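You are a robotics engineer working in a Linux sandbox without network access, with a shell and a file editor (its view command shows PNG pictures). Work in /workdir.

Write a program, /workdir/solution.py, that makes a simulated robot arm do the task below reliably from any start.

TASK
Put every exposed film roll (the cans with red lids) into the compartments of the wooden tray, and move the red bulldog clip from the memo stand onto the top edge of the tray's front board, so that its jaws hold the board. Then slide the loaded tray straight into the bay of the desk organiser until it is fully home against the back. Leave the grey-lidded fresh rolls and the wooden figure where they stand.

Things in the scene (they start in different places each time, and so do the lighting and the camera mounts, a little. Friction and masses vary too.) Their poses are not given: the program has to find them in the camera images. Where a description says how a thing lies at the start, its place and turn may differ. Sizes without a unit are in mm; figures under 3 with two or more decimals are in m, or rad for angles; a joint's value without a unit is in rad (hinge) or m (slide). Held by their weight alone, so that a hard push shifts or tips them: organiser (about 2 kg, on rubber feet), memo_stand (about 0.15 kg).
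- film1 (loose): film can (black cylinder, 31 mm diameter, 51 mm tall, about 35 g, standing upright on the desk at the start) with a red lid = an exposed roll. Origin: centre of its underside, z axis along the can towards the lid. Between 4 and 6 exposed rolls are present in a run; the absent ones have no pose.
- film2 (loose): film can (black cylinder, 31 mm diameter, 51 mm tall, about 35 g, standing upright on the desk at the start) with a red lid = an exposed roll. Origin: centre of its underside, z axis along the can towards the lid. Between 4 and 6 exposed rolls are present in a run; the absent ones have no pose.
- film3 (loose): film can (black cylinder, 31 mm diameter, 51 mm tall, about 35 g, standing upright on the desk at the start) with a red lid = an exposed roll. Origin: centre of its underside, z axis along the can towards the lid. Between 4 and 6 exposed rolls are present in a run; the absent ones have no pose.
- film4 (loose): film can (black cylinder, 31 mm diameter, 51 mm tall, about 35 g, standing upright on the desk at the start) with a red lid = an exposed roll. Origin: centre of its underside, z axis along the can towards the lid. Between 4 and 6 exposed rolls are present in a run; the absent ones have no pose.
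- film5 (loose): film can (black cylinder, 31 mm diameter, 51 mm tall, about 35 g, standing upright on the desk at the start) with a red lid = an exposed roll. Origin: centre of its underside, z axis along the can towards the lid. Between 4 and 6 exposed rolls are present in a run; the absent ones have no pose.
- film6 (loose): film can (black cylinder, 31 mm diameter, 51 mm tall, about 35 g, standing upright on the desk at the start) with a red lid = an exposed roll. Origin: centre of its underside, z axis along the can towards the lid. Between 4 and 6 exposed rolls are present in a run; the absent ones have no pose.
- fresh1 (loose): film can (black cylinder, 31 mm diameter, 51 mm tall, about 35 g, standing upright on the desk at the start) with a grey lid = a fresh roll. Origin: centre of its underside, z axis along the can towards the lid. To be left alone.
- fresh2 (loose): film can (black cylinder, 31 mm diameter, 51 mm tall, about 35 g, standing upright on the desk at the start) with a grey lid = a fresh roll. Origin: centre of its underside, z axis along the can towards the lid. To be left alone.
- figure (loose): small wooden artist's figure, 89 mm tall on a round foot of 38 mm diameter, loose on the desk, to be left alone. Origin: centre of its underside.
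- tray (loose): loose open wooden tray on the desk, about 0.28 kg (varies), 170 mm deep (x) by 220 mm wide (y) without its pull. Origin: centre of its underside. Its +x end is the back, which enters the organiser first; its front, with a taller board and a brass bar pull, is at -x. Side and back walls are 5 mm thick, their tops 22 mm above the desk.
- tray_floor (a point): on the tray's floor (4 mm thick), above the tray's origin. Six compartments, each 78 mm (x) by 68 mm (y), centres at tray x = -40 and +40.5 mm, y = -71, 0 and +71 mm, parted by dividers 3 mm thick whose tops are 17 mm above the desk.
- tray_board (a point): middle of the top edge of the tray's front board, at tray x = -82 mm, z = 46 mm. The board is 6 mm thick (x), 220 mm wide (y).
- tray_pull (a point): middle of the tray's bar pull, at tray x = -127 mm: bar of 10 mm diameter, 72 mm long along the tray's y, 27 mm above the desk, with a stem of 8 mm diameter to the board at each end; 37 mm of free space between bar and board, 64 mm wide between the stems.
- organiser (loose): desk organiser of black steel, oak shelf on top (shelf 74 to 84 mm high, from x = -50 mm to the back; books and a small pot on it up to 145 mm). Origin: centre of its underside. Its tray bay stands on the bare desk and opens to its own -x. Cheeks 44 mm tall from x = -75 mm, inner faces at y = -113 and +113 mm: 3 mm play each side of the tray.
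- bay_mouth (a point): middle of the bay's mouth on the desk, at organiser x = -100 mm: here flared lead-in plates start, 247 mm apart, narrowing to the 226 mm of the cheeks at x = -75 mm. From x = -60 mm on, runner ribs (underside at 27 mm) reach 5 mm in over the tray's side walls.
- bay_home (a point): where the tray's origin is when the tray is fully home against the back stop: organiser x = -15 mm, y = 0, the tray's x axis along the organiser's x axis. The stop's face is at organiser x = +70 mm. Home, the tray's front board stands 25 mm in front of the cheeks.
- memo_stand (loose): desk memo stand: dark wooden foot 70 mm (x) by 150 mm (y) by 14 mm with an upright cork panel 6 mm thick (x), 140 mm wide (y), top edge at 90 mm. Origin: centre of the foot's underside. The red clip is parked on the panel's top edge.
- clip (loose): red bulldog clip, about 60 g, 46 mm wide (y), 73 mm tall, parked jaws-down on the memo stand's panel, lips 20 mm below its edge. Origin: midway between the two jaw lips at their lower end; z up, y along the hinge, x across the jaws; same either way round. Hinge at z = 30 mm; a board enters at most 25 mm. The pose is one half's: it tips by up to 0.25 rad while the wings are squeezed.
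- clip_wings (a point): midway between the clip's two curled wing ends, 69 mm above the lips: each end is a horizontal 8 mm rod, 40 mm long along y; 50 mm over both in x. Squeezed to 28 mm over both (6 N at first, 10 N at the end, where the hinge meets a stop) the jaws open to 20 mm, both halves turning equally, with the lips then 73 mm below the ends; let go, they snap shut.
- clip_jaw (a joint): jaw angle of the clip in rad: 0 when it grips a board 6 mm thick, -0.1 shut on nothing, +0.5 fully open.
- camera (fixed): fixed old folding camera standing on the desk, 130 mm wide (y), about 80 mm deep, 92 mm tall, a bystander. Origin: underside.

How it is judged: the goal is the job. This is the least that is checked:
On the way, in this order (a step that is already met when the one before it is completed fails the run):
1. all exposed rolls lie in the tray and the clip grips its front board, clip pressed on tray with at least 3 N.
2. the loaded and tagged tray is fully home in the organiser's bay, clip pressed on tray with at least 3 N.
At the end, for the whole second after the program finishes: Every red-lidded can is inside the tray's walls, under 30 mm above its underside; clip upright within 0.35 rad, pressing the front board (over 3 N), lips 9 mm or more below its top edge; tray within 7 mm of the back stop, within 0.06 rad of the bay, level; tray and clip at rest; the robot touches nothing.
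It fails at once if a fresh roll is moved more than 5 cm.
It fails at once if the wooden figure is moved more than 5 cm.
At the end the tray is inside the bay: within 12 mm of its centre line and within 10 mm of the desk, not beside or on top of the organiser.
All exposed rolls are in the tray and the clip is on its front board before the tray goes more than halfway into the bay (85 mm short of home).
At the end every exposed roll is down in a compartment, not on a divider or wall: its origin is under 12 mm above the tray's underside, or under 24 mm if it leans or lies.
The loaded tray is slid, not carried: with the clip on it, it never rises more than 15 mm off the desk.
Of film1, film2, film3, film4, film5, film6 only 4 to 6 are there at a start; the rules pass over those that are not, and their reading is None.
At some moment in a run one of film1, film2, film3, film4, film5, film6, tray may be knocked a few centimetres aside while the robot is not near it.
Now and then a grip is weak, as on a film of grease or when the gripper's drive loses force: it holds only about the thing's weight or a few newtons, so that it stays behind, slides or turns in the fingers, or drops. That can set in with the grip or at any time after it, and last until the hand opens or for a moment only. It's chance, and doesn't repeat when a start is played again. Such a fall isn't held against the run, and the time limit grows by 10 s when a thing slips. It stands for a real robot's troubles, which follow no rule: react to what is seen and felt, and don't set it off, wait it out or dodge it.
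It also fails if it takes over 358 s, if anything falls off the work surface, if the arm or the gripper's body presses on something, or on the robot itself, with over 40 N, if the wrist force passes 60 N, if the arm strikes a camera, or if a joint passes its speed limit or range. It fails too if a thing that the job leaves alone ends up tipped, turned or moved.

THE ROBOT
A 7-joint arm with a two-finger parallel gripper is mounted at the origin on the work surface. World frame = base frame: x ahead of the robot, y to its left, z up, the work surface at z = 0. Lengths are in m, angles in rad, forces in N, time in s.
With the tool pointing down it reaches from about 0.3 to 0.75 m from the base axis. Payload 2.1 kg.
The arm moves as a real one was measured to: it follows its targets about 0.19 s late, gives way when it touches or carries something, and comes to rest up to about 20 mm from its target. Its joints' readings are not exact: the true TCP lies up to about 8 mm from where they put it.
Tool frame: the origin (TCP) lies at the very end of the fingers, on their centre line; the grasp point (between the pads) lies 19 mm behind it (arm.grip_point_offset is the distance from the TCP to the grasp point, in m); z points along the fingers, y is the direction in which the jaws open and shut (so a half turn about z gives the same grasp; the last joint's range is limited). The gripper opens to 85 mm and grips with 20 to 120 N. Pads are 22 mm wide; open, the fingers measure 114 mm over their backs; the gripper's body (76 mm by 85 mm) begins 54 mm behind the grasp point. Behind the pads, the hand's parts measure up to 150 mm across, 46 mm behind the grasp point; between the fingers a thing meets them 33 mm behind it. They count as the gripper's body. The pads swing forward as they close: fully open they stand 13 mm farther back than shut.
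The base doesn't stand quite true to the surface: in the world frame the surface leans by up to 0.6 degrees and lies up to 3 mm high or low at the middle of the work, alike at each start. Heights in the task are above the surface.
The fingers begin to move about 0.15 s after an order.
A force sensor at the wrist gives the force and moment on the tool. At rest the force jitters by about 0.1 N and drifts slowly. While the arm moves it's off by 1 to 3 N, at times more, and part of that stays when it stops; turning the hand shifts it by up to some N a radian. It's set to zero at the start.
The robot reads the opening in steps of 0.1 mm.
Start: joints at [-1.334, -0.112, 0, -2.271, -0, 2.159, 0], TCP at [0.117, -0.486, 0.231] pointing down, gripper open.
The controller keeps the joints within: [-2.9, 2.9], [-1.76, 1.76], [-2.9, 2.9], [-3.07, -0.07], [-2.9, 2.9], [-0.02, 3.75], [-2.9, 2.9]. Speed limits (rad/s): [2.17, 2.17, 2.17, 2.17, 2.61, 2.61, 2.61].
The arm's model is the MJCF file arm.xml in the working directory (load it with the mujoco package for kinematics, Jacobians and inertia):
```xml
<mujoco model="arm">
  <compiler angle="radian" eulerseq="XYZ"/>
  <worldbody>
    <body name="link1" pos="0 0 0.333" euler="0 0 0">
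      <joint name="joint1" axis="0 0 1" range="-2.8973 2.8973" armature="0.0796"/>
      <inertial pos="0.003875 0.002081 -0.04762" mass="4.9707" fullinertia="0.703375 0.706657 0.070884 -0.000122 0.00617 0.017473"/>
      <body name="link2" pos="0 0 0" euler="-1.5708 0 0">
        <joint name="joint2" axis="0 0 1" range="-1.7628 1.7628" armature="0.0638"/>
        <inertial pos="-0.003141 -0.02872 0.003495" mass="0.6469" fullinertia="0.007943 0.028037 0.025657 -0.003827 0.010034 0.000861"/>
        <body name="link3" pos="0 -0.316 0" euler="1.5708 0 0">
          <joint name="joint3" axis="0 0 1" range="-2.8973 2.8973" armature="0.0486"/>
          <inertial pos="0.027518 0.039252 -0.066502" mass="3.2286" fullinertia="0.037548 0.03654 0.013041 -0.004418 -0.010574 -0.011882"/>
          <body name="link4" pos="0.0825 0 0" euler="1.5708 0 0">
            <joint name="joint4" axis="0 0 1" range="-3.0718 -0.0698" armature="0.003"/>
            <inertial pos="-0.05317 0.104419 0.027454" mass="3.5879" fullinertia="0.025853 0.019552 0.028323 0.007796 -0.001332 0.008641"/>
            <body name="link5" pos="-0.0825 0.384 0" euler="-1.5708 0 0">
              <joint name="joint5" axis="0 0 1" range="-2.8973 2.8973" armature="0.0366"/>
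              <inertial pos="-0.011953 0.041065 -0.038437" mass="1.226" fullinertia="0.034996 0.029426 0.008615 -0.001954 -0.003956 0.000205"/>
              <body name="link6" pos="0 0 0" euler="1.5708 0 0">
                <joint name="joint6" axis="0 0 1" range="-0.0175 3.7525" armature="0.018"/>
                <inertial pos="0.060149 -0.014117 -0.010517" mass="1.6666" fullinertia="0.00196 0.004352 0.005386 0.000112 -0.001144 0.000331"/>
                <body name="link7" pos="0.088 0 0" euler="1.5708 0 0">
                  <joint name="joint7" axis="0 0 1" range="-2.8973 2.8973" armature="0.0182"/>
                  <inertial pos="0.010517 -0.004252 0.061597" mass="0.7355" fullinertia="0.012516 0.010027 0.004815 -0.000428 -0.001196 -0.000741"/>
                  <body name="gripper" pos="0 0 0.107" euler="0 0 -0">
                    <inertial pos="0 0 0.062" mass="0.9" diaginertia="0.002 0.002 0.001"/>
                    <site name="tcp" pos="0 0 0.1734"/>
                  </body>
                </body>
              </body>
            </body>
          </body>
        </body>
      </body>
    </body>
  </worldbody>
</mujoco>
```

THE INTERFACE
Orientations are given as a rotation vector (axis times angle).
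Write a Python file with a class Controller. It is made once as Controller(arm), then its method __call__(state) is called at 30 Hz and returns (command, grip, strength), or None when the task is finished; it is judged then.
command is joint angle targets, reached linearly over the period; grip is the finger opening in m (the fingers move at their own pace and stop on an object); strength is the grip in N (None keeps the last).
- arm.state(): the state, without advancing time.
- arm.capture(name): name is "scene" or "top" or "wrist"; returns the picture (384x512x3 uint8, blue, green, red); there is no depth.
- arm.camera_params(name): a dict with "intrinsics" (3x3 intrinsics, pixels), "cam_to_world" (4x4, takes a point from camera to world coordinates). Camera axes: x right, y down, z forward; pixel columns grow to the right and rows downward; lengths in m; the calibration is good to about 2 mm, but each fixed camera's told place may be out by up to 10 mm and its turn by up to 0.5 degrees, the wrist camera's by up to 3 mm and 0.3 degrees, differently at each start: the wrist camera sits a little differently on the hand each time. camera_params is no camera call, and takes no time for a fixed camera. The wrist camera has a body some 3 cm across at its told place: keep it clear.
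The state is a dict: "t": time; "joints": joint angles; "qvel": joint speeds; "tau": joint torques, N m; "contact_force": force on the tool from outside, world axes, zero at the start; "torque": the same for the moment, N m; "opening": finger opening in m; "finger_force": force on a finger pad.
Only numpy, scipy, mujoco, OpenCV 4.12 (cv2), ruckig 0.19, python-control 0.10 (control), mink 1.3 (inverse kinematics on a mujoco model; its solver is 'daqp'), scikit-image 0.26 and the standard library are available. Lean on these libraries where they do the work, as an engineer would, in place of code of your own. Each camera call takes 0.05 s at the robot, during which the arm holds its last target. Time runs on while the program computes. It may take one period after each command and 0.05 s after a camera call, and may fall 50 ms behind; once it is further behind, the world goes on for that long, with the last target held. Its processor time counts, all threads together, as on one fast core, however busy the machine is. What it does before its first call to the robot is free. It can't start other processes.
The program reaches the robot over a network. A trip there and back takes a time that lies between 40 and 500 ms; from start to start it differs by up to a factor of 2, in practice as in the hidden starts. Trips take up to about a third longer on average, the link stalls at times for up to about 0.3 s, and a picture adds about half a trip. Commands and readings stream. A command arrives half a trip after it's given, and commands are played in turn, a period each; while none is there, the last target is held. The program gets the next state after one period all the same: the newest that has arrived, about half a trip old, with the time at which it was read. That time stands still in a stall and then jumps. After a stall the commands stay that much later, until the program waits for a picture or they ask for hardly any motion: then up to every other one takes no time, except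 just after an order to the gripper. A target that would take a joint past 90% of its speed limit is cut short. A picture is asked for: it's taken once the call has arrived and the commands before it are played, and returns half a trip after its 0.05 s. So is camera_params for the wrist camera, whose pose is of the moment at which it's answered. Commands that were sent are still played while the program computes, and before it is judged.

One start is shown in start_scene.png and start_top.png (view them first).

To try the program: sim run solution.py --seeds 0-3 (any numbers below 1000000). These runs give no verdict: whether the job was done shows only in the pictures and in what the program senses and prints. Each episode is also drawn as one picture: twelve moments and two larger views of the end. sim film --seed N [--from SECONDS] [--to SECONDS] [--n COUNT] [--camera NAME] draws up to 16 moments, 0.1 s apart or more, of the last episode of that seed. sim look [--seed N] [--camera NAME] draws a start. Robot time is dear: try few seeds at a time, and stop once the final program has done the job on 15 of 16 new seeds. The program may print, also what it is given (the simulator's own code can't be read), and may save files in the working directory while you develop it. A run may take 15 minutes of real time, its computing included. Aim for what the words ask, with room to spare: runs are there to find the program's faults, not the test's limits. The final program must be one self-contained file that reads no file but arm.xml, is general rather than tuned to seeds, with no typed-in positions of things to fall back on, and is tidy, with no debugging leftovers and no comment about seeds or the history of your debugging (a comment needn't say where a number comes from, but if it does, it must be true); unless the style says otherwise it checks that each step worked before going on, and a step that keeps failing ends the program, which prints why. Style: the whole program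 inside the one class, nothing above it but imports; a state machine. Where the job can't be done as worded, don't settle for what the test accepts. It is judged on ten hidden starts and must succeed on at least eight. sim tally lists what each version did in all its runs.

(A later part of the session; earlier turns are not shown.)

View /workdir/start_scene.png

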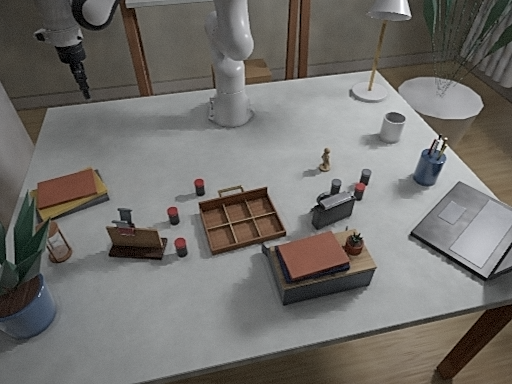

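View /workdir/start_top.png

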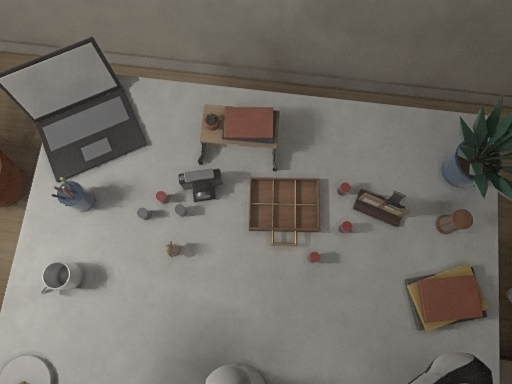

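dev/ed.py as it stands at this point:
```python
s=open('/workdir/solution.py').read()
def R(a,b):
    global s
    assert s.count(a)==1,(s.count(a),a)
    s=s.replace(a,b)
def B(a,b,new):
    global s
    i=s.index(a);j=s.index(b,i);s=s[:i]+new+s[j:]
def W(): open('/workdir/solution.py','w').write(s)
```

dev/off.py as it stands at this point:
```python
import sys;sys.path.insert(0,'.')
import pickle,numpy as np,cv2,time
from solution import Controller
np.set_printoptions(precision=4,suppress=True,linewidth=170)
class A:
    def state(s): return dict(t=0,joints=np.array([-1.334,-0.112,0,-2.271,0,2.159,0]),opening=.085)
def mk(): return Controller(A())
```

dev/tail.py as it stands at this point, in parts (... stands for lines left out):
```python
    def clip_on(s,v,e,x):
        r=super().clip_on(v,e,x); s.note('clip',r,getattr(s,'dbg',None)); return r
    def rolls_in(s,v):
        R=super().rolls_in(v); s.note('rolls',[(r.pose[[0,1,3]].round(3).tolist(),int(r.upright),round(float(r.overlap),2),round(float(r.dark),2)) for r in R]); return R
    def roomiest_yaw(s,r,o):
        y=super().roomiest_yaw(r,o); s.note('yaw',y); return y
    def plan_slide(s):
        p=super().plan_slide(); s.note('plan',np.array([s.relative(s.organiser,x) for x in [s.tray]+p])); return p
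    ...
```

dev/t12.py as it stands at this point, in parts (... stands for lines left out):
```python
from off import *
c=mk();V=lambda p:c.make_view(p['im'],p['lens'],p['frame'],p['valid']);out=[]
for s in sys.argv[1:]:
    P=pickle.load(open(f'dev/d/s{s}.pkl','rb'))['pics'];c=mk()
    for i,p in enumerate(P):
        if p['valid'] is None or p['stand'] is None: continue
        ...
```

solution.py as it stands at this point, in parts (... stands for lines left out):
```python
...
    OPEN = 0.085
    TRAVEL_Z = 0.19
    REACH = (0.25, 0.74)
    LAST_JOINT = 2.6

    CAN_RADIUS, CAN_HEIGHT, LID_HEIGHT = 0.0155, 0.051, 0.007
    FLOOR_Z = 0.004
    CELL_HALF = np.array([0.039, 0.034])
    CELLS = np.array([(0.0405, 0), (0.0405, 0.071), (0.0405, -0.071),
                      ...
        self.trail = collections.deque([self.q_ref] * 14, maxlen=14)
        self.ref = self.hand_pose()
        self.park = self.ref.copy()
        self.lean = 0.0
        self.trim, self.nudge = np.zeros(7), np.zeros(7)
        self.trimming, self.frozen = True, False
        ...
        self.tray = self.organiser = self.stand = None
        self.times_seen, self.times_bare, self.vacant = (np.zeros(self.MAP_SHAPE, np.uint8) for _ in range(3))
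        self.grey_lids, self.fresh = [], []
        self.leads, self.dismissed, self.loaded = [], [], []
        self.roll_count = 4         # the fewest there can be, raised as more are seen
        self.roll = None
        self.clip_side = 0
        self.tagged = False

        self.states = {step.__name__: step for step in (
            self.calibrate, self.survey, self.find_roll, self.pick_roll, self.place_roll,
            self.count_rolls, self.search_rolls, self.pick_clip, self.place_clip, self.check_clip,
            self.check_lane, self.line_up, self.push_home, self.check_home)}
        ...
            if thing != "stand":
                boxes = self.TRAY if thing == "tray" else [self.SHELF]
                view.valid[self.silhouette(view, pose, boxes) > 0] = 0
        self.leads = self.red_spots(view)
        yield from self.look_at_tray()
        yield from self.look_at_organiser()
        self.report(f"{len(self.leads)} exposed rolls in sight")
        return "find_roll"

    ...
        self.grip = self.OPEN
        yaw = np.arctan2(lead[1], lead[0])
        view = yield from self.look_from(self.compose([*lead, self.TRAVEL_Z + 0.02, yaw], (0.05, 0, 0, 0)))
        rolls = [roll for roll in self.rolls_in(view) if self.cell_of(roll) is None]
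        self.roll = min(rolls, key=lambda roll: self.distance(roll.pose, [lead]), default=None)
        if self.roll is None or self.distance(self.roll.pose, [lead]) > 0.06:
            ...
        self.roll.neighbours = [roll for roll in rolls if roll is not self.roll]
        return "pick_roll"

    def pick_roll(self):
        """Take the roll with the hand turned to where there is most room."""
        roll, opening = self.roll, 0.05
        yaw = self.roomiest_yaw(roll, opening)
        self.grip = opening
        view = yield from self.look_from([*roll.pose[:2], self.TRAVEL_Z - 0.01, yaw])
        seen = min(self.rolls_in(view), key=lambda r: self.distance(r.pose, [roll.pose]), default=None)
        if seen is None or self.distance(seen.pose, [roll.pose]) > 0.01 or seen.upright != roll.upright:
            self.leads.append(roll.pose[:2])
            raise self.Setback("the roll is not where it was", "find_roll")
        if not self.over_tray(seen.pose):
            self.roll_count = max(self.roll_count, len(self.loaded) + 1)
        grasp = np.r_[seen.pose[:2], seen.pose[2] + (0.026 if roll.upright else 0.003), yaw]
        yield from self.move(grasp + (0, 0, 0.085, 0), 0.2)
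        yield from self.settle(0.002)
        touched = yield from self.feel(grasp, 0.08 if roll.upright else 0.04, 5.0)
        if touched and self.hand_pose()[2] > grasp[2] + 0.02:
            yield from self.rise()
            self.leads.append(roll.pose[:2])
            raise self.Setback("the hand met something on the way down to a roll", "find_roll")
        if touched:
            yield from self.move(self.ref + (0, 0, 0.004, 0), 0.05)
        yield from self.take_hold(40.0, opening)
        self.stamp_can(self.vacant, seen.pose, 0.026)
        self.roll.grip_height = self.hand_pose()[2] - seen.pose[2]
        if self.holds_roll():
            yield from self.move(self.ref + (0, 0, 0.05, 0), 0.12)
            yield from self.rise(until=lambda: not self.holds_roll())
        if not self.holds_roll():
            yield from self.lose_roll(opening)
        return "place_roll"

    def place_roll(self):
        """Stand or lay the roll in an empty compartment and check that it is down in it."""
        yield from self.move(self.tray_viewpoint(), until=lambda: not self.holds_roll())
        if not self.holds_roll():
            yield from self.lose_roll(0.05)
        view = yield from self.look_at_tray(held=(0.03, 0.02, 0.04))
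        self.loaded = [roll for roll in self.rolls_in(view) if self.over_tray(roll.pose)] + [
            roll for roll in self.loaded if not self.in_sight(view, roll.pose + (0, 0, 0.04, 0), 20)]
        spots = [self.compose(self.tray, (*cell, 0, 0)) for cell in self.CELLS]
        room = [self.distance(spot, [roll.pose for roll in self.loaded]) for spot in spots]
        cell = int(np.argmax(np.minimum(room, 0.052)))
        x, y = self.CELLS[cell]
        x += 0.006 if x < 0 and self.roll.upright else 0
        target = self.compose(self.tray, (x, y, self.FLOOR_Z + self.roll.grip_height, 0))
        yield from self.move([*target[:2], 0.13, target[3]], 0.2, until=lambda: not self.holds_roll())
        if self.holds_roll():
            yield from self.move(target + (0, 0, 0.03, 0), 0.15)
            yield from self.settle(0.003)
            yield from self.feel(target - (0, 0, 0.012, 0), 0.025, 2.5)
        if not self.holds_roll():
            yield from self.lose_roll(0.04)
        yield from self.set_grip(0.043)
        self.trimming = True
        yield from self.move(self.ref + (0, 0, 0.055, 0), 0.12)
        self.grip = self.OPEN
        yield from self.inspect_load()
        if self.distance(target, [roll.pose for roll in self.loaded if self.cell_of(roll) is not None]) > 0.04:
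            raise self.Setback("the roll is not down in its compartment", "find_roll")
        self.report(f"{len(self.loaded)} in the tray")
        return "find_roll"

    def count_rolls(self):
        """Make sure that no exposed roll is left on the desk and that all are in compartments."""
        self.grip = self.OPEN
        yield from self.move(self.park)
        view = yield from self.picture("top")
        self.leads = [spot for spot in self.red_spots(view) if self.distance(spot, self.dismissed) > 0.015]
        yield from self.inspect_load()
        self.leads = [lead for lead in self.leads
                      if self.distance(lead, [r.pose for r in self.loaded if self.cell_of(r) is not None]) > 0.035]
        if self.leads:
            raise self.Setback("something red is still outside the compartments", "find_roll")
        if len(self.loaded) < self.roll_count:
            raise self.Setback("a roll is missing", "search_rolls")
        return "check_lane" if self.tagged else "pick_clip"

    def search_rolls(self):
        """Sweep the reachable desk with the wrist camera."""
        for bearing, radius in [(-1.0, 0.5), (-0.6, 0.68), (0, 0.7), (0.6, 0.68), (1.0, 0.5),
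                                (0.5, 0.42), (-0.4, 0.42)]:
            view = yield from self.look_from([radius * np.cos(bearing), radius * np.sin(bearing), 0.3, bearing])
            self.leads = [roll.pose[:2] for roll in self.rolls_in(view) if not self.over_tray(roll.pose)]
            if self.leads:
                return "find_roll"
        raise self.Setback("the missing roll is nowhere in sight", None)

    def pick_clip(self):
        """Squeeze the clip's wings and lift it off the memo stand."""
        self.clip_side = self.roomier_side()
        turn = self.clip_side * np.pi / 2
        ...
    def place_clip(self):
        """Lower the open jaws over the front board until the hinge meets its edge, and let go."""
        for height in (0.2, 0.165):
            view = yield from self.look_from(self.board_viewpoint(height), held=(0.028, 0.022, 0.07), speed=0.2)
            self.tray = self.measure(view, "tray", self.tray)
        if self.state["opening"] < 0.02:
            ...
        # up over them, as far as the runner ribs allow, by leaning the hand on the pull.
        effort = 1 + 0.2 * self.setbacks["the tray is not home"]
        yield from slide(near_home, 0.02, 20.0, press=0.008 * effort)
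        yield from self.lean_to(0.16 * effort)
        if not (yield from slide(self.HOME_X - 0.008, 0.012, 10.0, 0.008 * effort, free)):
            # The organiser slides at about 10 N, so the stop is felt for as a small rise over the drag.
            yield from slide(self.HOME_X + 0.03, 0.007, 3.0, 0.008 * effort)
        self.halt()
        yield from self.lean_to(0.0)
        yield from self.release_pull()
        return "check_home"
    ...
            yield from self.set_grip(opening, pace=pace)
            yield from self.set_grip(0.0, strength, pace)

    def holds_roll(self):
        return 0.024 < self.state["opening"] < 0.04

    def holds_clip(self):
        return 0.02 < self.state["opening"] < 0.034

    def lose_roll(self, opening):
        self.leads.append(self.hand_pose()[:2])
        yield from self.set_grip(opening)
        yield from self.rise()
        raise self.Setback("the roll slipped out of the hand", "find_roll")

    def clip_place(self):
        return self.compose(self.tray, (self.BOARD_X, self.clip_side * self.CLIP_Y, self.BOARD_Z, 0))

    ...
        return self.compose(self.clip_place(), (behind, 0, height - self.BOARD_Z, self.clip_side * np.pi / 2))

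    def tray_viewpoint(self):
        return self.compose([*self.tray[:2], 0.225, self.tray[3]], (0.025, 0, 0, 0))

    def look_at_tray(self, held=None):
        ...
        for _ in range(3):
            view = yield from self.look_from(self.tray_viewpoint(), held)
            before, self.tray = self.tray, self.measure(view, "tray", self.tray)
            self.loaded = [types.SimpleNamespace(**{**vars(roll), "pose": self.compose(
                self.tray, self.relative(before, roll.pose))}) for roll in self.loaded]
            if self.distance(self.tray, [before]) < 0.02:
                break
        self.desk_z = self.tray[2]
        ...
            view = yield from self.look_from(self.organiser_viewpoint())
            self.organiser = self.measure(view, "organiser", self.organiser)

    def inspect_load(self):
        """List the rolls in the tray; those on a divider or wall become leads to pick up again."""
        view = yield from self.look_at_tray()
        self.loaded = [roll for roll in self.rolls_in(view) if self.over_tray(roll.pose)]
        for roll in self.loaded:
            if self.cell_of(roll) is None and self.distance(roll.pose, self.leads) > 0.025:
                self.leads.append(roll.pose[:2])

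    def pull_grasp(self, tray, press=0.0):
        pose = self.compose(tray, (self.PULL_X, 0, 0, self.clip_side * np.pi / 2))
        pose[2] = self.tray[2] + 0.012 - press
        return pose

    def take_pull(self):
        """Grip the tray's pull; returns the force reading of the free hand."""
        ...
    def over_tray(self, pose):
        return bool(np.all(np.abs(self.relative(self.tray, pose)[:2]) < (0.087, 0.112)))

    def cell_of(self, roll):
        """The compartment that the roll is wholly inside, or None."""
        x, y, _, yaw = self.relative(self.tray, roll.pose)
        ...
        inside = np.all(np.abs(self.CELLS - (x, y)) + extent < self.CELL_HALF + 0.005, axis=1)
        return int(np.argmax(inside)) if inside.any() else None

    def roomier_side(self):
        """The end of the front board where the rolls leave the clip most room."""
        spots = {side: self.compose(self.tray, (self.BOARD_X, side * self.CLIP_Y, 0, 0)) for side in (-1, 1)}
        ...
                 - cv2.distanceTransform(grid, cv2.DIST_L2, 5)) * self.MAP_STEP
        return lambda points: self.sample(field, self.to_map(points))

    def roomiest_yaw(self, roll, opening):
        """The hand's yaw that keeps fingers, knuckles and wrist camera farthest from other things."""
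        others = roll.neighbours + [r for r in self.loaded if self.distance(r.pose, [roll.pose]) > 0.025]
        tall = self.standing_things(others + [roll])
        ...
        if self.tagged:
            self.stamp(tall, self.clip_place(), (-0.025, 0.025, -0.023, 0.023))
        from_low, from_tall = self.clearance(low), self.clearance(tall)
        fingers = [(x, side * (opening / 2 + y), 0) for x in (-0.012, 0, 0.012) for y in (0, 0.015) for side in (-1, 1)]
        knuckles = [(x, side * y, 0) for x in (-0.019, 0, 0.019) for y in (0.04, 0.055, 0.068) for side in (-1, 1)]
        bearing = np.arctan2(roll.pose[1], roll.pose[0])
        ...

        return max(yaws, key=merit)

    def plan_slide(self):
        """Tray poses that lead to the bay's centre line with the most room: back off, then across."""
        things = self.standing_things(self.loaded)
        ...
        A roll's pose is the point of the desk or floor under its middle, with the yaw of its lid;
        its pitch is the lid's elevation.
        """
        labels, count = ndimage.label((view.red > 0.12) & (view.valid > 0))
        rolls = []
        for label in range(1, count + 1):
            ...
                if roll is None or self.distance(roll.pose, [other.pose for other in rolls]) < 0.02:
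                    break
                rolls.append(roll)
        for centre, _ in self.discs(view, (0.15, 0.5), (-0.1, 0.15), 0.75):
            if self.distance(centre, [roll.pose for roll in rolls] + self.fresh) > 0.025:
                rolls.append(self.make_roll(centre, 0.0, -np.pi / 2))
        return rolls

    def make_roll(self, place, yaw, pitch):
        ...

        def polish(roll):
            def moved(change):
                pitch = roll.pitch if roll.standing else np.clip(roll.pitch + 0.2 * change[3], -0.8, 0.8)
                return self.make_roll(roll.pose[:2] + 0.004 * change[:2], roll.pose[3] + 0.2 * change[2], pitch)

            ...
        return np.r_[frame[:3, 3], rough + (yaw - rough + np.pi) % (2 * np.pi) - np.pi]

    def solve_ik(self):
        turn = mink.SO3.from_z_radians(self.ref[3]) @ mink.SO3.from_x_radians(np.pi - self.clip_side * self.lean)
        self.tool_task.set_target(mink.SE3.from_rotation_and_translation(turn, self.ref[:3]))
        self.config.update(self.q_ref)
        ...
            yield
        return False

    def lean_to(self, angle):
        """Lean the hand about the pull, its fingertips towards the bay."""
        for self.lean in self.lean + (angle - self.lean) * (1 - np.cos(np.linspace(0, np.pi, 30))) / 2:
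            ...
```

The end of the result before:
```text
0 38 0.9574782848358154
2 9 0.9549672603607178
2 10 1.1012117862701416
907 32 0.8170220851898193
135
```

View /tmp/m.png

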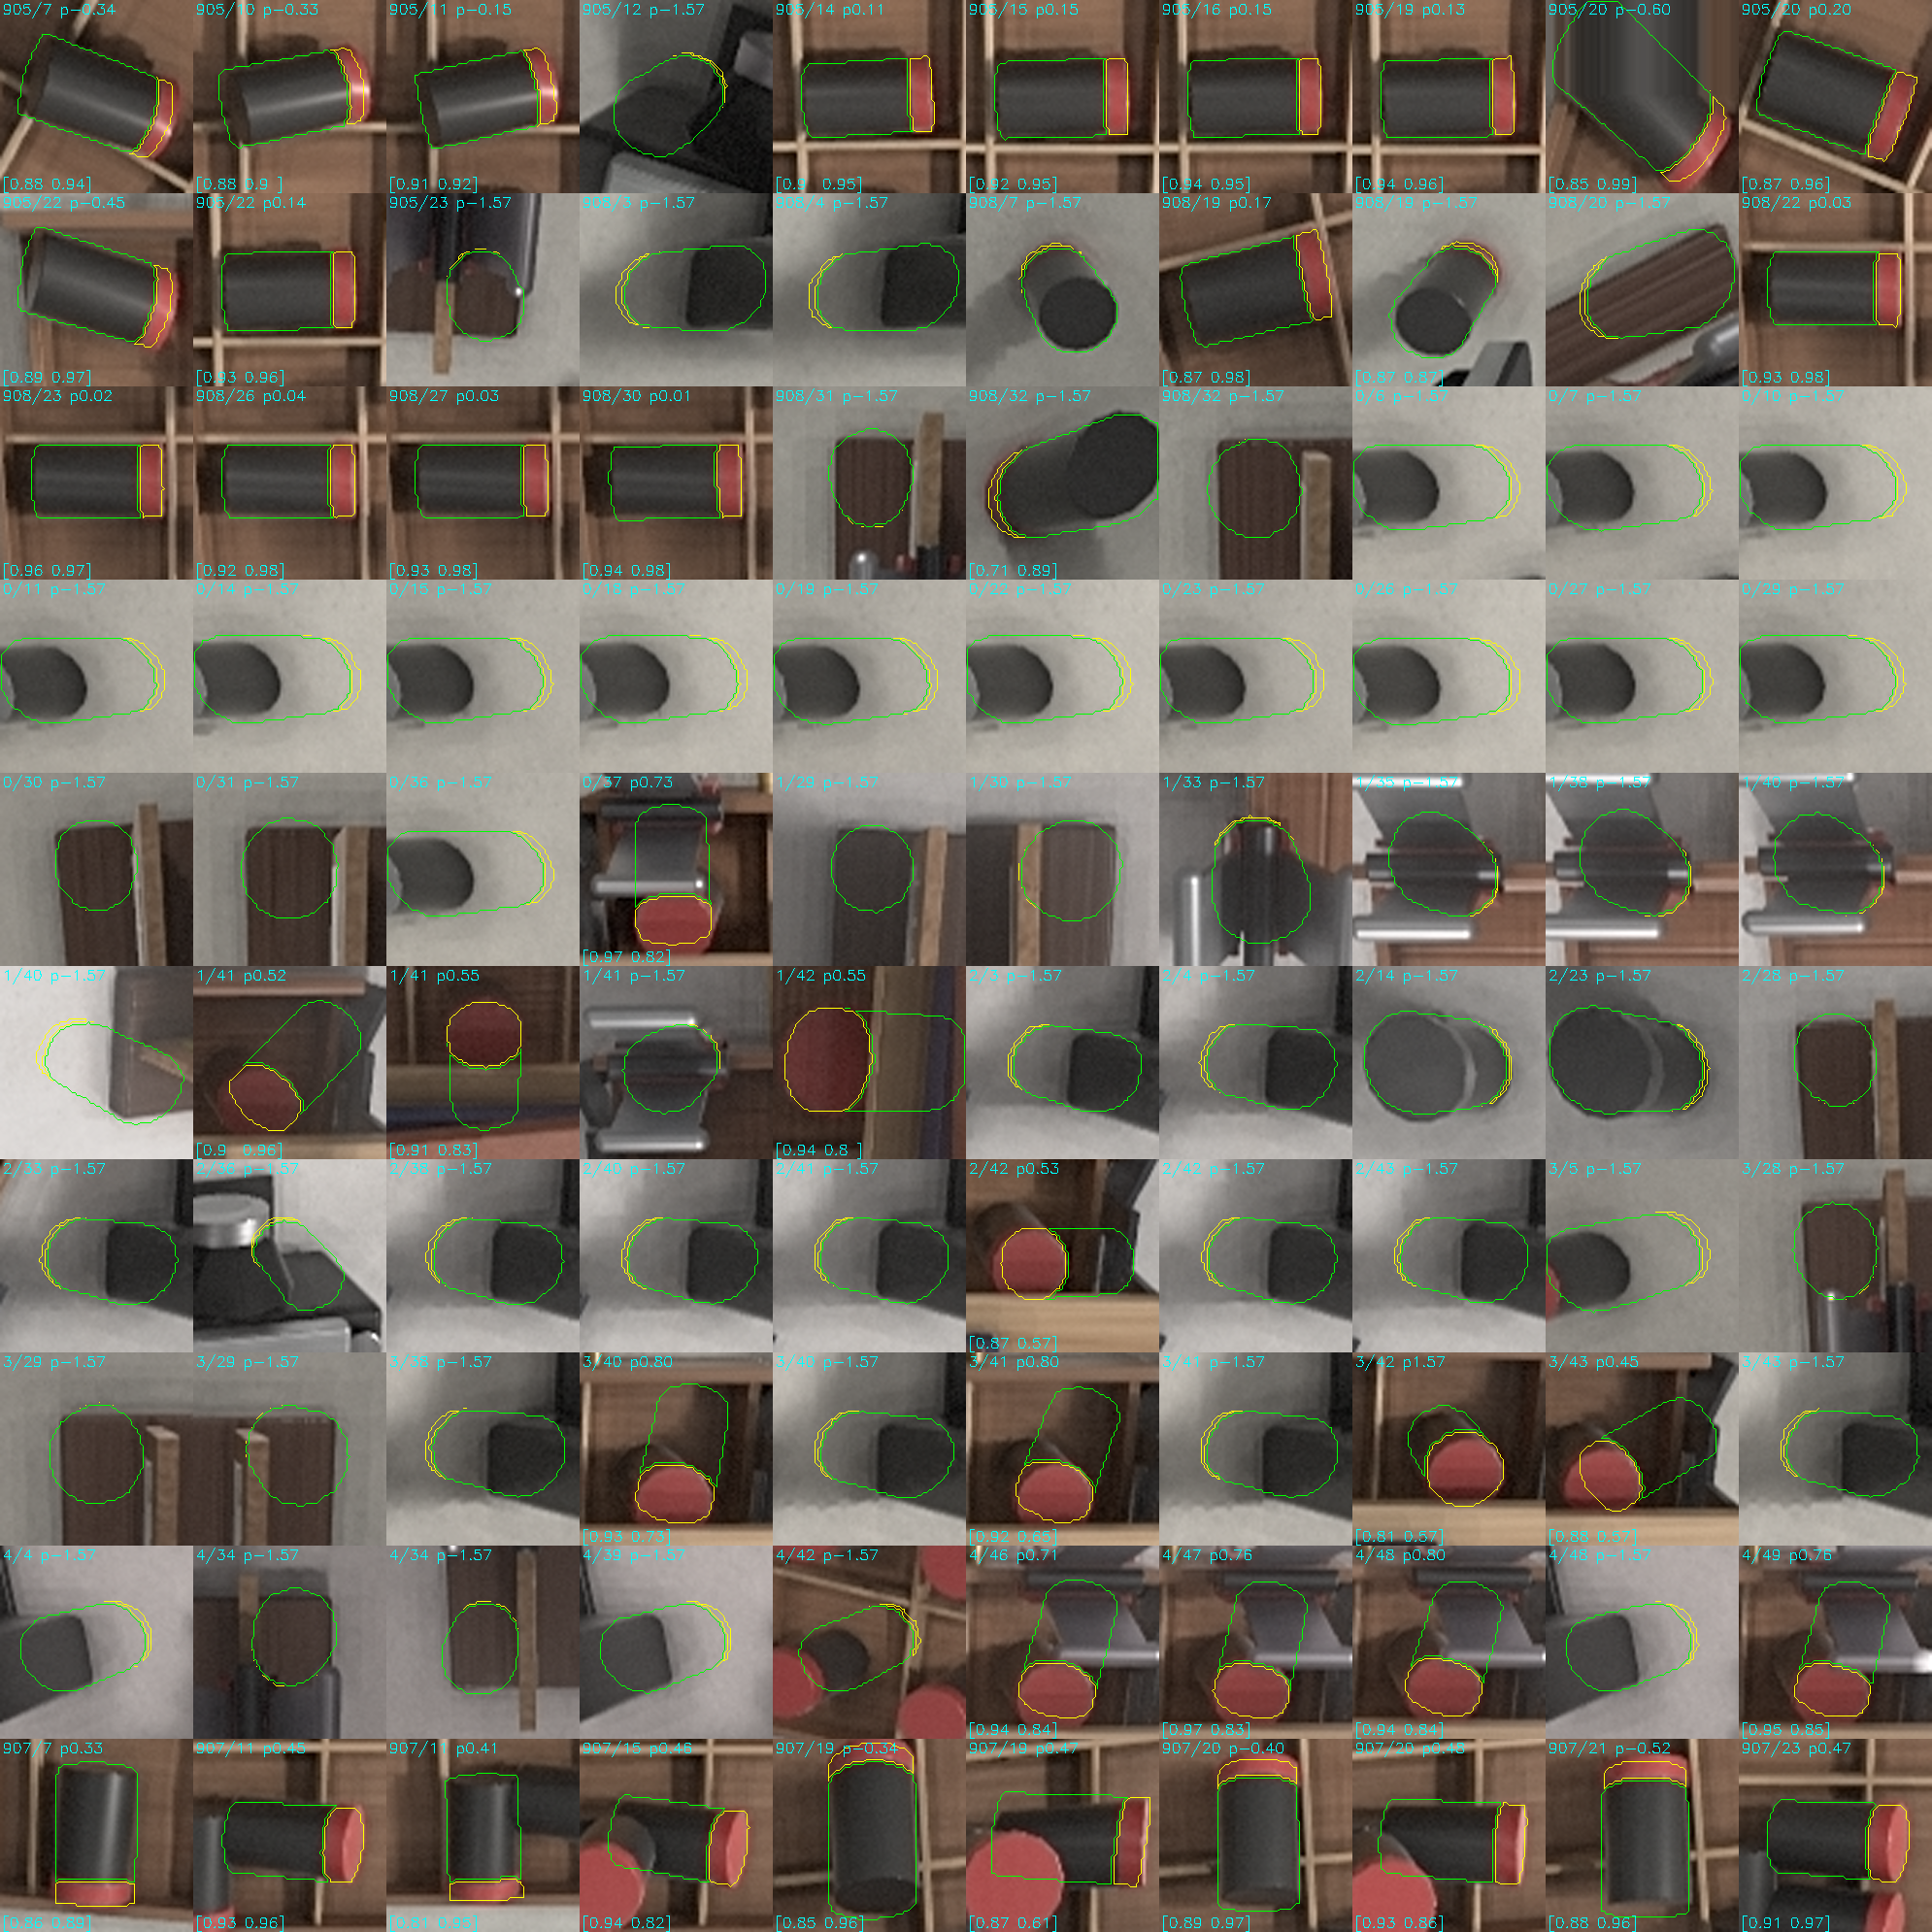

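```bash
cd /workdir; cat > /tmp/e.py <<'E'
import sys;sys.path.insert(0,'dev')
from ed import *
R('''        for centre, _ in self.discs(view, (0.15, 0.5), (-0.1, 0.15), 0.75):
            if self.distance(centre, [roll.pose for roll in rolls] + self.fresh) > 0.025:
                rolls.append(self.make_roll(centre, 0.0, -np.pi / 2))
''','''        # A roll on its head shows no red from straight above, only a black disc.
        self.upturned += [roll.pose for roll in rolls if roll.pitch < -1]
        for centre, _ in self.discs(view, (0.15, 0.55), (-0.1, 0.15), 0.6) if self.upturned else []:
            if self.distance(centre, self.upturned) < 0.015 and self.distance(centre, [r.pose for r in rolls]) > 0.025:
                rolls.append(self.make_roll(centre, 0.0, -np.pi / 2))
''')
R("(view.red > 0.12) & (view.valid > 0)","(view.red > 0.09) & (view.valid > 0)")
R("-0.8, 0.8)","-0.6, 0.6)")
R("self.leads, self.dismissed, self.loaded = [], [], []","self.leads, self.dismissed, self.upturned, self.loaded = [], [], [], []")
R("self.roll_count = 4         # the fewest there can be, raised as more are seen","self.roll_count = 0")
R("        self.leads = self.red_spots(view)\n","""        spots = self.red_spots(view)
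        self.leads = [place for place, _ in spots]
        self.roll_count = int(np.clip(sum(redness > 0.22 for _, redness in spots), 4, 6))
""")
R('f"{len(self.leads)} exposed rolls in sight"','f"{self.roll_count} exposed rolls to load"')
R("[spot for spot in self.red_spots(view) if self.distance(spot, self.dismissed) > 0.015]","[place for place, _ in self.red_spots(view) if self.distance(place, self.dismissed) > 0.015]")
R("self.pick_roll, self.place_roll,","self.pick_roll, self.topple_roll, self.place_roll,")
B("    def pick_roll(self)","    def count_rolls",'''    def pick_roll(self):
        """Take the roll with the hand turned to where there is most room."""
        roll = self.roll
        yaw, roll.width = self.roomiest_grasp(roll)
        self.grip = opening = roll.width + self.FINGER_PLAY
        view = yield from self.look_from([*roll.pose[:2], self.TRAVEL_Z - 0.01, yaw])
        seen = min(self.rolls_in(view), key=lambda other: self.distance(other.pose, [roll.pose]), default=None)
        if seen is None or self.distance(seen.pose, [roll.pose]) > 0.01 or seen.standing != roll.standing:
            self.leads.append(roll.pose[:2])
            raise self.Setback("the roll is not where it was", "find_roll")
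        height = 0.026 if roll.standing else 0.003 + 0.02 * abs(seen.pitch)
        grasp = np.r_[seen.pose[:2], seen.pose[2] + height, yaw]
        yield from self.move([*grasp[:2], 0.11, yaw], 0.2)
        yield from self.settle(0.002)
        touched = yield from self.feel(grasp, 0.07 if roll.standing else 0.04, 4.0)
        if touched and self.hand_pose()[2] > grasp[2] + 0.018:
            yield from self.rise()
            self.leads.append(roll.pose[:2])
            raise self.Setback("the hand met something on the way down to a roll", "find_roll")
        yield from self.take_hold(40.0, opening)
        self.stamp_can(self.vacant, seen.pose, 0.026)
        roll.grip_height = self.hand_pose()[2] - grasp[2] + (0.026 if roll.standing else 0.003)
        if self.holds_roll():
            yield from self.move(self.ref + (0, 0, 0.05, 0), 0.12)
            yield from self.rise(until=lambda: not self.holds_roll())
        if not self.holds_roll():
            yield from self.lose_roll()
        return "topple_roll" if roll.pitch < -1 else "place_roll"

    def topple_roll(self):
        """Lay a roll that has landed on its head down on a free part of the desk."""
        yield from self.look_from([self.REACH[0] + 0.15, 0, 0.3, 0], held=self.HELD_ROLL)
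        things = self.standing_things([])
        for box in (self.TRAY[0], self.PULL):
            self.stamp(things, self.tray, box)
        for centre in self.fresh + self.leads:
            self.stamp_can(things, centre, 0.025)
        from_things = self.clearance(things)
        hand = self.lattice((-0.03, 0.03, 0.09, 0.15), (-0.05, 0, 0.05), 0)
        spot = max((np.array([x, y, self.desk_z + 0.02, yaw]) for x in np.arange(0.31, 0.45, 0.02)
                    for y in np.arange(-0.2, 0.21, 0.04) for yaw in (-np.pi / 2, np.pi / 2)),
                   key=lambda pose: from_things(self.to_world(pose, hand)).min())
        yield from self.move([*spot[:2], self.TRAVEL_Z, spot[3]])
        yield from self.lean_to((0, -0.75, 0), 2.0)
        yield from self.move(spot + (0, 0, 0.04, 0), 0.15)
        yield from self.settle(0.003)
        yield from self.feel(spot, 0.025, 2.5)
        yield from self.set_grip(0.06)
        yield from self.move(self.compose(self.ref, (0.06, 0, 0.06, 0)), 0.1)
        yield from self.rise()
        yield from self.lean_to((0, 0, 0), 2.0)
        self.upturned = []
        self.leads.append(spot[:2])
        return "find_roll"

    def place_roll(self):
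        """Stand or lay the roll in an empty compartment and check that it is down in it."""
        def dropped():
            return not self.holds_roll()

        yield from self.move(self.tray_viewpoint(), until=dropped)
        if dropped():
            yield from self.lose_roll()
        view = yield from self.look_at_tray(self.HELD_ROLL)
        x, y = self.emptiest_cell(view)
        x += 0.006 if x < 0 and self.roll.standing else 0
        turn = np.pi / 2 if self.roll.width > 0.04 else 0
        target = self.compose(self.tray, (x, y, self.FLOOR_Z + self.roll.grip_height, turn))
        yield from self.move([*target[:2], 0.14, target[3]], 0.2, until=dropped)
        if not dropped():
            yield from self.move(target + (0, 0, 0.036, 0), 0.15, until=dropped)
        if not dropped():
            yield from self.settle(0.003)
            yield from self.feel(target - (0, 0, 0.012, 0), 0.028, 2.5)
        if dropped():
            yield from self.lose_roll()
        if self.hand_pose()[2] > target[2] + 0.026:
            yield from self.rise()
            raise self.Setback("the roll met something above the compartment's floor", "place_roll")
        yield from self.set_grip(self.roll.width + (0.012 if self.roll.standing else 0.007))
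        self.trimming = True
        yield from self.move(self.ref + (0, 0, 0.055, 0), 0.12)
        self.grip = self.OPEN
        yield from self.inspect_load()
        if self.distance(target, [roll.pose for roll in self.loaded if self.seated(roll)]) > 0.04:
            raise self.Setback("the roll is not down in its compartment", "find_roll")
        self.report(f"{len(self.loaded)} in the tray")
        return "find_roll"

''')
B("    def holds_roll","    def holds_clip",'''    def holds_roll(self):
        return abs(self.state["opening"] - self.roll.width) < 0.008

''')
B("    def lose_roll","    def clip_place",'''    def lose_roll(self):
        place = self.hand_pose()[:2]
        self.leads.append(place)
        yield from self.set_grip(self.roll.width + 0.012)
        yield from self.rise()
        if self.distance(place, [self.tray]) < 0.25:
            self.grip = self.OPEN
            yield from self.inspect_load()
        raise self.Setback("the roll slipped out of the hand", "find_roll")

''')
R("(0.025, 0, 0, 0))","(0.04, 0, 0, 0))")
B('''            self.loaded = [types.Simple''',"            if self.distance(self.tray, [before])","")
B("    def inspect_load","    def pull_grasp",'''    def inspect_load(self):
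        """List the rolls in the tray; any roll in sight that is not seated becomes a lead."""
        view = yield from self.look_at_tray()
        rolls = self.rolls_in(view)
        self.loaded = [roll for roll in rolls if self.over_tray(roll.pose)]
        self.roll_count = max(self.roll_count, len(self.loaded))
        self.leads = [lead for lead in self.leads if not self.over_tray([*lead, 0, 0])]
        for roll in rolls:
            known = [] if self.over_tray(roll.pose) else self.leads + self.dismissed
            if not self.seated(roll) and self.distance(roll.pose, known) > 0.025:
                self.leads.append(roll.pose[:2])

''')
B("    def cell_of","    def roomier_side",'''    def seated(self, roll):
        """Whether the roll stands or lies flat wholly inside a compartment."""
        if self.tagged and self.distance(roll.pose, [self.clip_place()]) < 0.035:
            return self.over_tray(roll.pose)    # half hidden by the clip, and checked before that came
        x, y, _, yaw = self.relative(self.tray, roll.pose)
        axis = np.abs([np.cos(yaw), np.sin(yaw)])
        extent = self.CAN_RADIUS if roll.standing else axis * self.CAN_HEIGHT / 2 + axis[::-1] * 0.012
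        inside = np.all(np.abs(self.CELLS - (x, y)) + extent < self.CELL_HALF + 0.004, axis=1).any()
        return inside and (roll.pitch > 1 or -0.1 < roll.pitch < 0.42)

    def emptiest_cell(self, view):
        """The middle of the first compartment that shows nothing but wood, in the tray's frame."""
        floor = self.lattice(np.linspace(-0.03, 0.03, 13), np.linspace(-0.025, 0.025, 11), 0.018)
        can = np.maximum(view.black, view.red > 0.12)
        cover = [self.sample(can, self.project(view, self.to_world(self.tray, floor + (*cell, 0)))).mean()
                 for cell in self.CELLS]
        self.dbg = np.round(cover, 2)
        return self.CELLS[np.argmin(np.maximum(cover, min(cover) + 0.06))]

''')
import ed
ed.s=ed.s.replace("self.cell_of(roll) is None","not self.seated(roll)").replace("roll.upright","roll.standing")
R('''        self.leads = [lead for lead in self.leads
                      if self.distance(lead, [r.pose for r in self.loaded if self.cell_of(r) is not None]) > 0.035]
''','')
R('''    def roomiest_yaw(self, roll, opening):
        """The hand's yaw that keeps fingers, knuckles and wrist camera farthest from other things."""''','''    def roomiest_grasp(self, roll):
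        """The hand's yaw and the width gripped that leave fingers, knuckles and camera most room."""''')
B("        fingers = [(x, side","    def plan_slide",'''        bearing, across = np.arctan2(roll.pose[1], roll.pose[0]), 2 * self.CAN_RADIUS
        if roll.standing:
            grasps = [(bearing + turn, across) for turn in np.arange(-self.LAST_JOINT, self.LAST_JOINT, 0.05)]
        else:
            grasps = [(roll.pose[3] + k * np.pi / 2, self.CAN_HEIGHT if k % 2 else across) for k in range(-5, 6)]

        def merit(grasp):
            pose, half = [*roll.pose[:3], grasp[0]], (grasp[1] + self.FINGER_PLAY) / 2
            fingers = self.lattice((-0.012, 0, 0.012), np.outer((-1, 1), (half, half + 0.015)).ravel(), 0)
            knuckles = self.lattice((-0.019, 0, 0.019), np.outer((-1, 1), (0.04, 0.055, 0.068)).ravel(), 0)
            room = np.array([from_low(self.to_world(pose, fingers)).min(),
                             from_tall(self.to_world(pose, knuckles)).min(),
                             from_tall(self.to_world(pose, [(-0.08, 0, 0)])).min()])
            return (-np.maximum(0.025 - room, 0) ** 2 @ (1, 1, 0.15)
                    - 1e-5 * abs(grasp[0] - bearing / 2) - 0.02 * (grasp[1] - across))

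        return max((grasp for grasp in grasps if abs(grasp[0] - bearing) <= self.LAST_JOINT), key=merit)

''')
R("    LAST_JOINT = 2.6\n","""    LAST_JOINT = 2.6
    FINGER_PLAY = 0.019
    HELD_ROLL, HELD_CLIP = (0.02, 0.018, 0.03), (0.028, 0.022, 0.07)    # half sizes and length past the tips
""")
R("held=(0.028, 0.022, 0.07)","held=self.HELD_CLIP")
R("mink.SO3.from_x_radians(np.pi - self.clip_side * self.lean)","mink.SO3.from_x_radians(np.pi) @ mink.SO3.exp(self.lean)")
R("self.lean = 0.0","self.lean = np.zeros(3)")
B("    def lean_to","    def rise",'''    def lean_to(self, lean, seconds=1.0):
        """Lean the hand about its fingertips, by a rotation vector in the tool's frame."""
        start = self.lean
        for phase in np.linspace(0, np.pi, round(seconds / self.DT)):
            self.lean = start + (lean - start) * (1 - np.cos(phase)) / 2
            yield

''')
R("self.lean_to(0.16 * effort)","self.lean_to((-self.clip_side * 0.16 * effort, 0, 0))")
R("self.lean_to(0.0)","self.lean_to((0, 0, 0))")
W()
E
python /tmp/e.py; grep -n "cell_of\|upright\b" solution.py; python dev/t12.py 905 908 0 1 2 3 4 907
python - <<'E'
s=open('/workdir/dev/tail.py').read()
s=s.replace("int(r.upright),round(float(r.overlap),2),round(float(r.dark),2))","round(float(r.pitch),2),bool(s.seated(r)))")
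s=s.replace("""    def roomiest_yaw(s,r,o):
        y=super().roomiest_yaw(r,o); s.note('yaw',y); return y""","""    def roomiest_grasp(s,r):
        y=super().roomiest_grasp(r); s.note('yaw',np.array(y)); return y
    def emptiest_cell(s,v):
        y=super().emptiest_cell(v); s.note('cell',y,getattr(s,'dbg',0)); return y""")
open('/workdir/dev/tail.py','w').write(s)
E
cat > dev/t13.py <<'E'
from off import *
c=mk();V=lambda p:c.make_view(p['im'],p['lens'],p['frame'],p['valid'])
for s in sys.argv[1:]:
    P=pickle.load(open(f'dev/d/s{s}.pkl','rb'))['pics']
    for i,p in enumerate(P):
        if p['name']=='place_roll' and P[i-1]['name']=='pick_roll':
            v=V(p);c.tray=c.measure(v,'tray',p['tray']);print(s,i,c.emptiest_cell(v),c.dbg)
E
python dev/t13.py 905 907 1 4
```

View /tmp/m.png

```text
377:            raise self.Setback("the clip is not upright on the front board", "check_clip")
860:        """Where the clip sits upright on a board's top edge, as a pose on that edge, or None."""
77
905 10 [0.0405 0.    ] [0.4  0.44 0.42 0.54 0.45 0.48]
905 14 [ 0.0405 -0.071 ] [0.69 0.48 0.47 0.6  0.42 0.43]
905 19 [ 0.0405 -0.071 ] [0.69 0.66 0.47 0.64 0.44 0.43]
907 10 [-0.04  0.  ] [0.76 0.48 0.47 0.39 0.49 0.49]
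907 14 [-0.04  0.  ] [0.86 0.56 0.5  0.4  0.5  0.5 ]
907 18 [-0.04  0.  ] [0.81 0.52 0.59 0.38 0.48 0.49]
907 22 [-0.04  0.  ] [0.94 0.55 0.41 0.31 0.42 0.42]
907 26 [-0.04  0.  ] [0.95 0.53 0.8  0.38 0.47 0.47]
1 8 [-0.04  0.  ] [0.41 0.41 0.51 0.27 0.35 0.35]
1 12 [-0.04  0.  ] [0.61 0.4  0.48 0.32 0.34 0.34]
1 16 [-0.04  0.  ] [0.62 0.71 0.5  0.33 0.42 0.36]
1 20 [-0.04  0.  ] [0.62 0.7  0.71 0.35 0.43 0.44]
1 25 [-0.04   0.071] [0.6  0.7  0.7  0.56 0.42 0.44]
4 7 [0.0405 0.    ] [0.25 0.39 0.27 0.32 0.48 0.33]
4 11 [ 0.0405 -0.071 ] [0.63 0.39 0.37 0.31 0.49 0.33]
4 15 [ 0.0405 -0.071 ] [0.6  0.67 0.34 0.28 0.45 0.3 ]
4 19 [-0.04  0.  ] [0.61 0.66 0.67 0.29 0.45 0.31]
4 23 [-0.04  -0.071] [0.62 0.66 0.67 0.59 0.45 0.39]
4 27 [-0.04  -0.071] [0.61 0.65 0.67 0.63 0.69 0.38]
```

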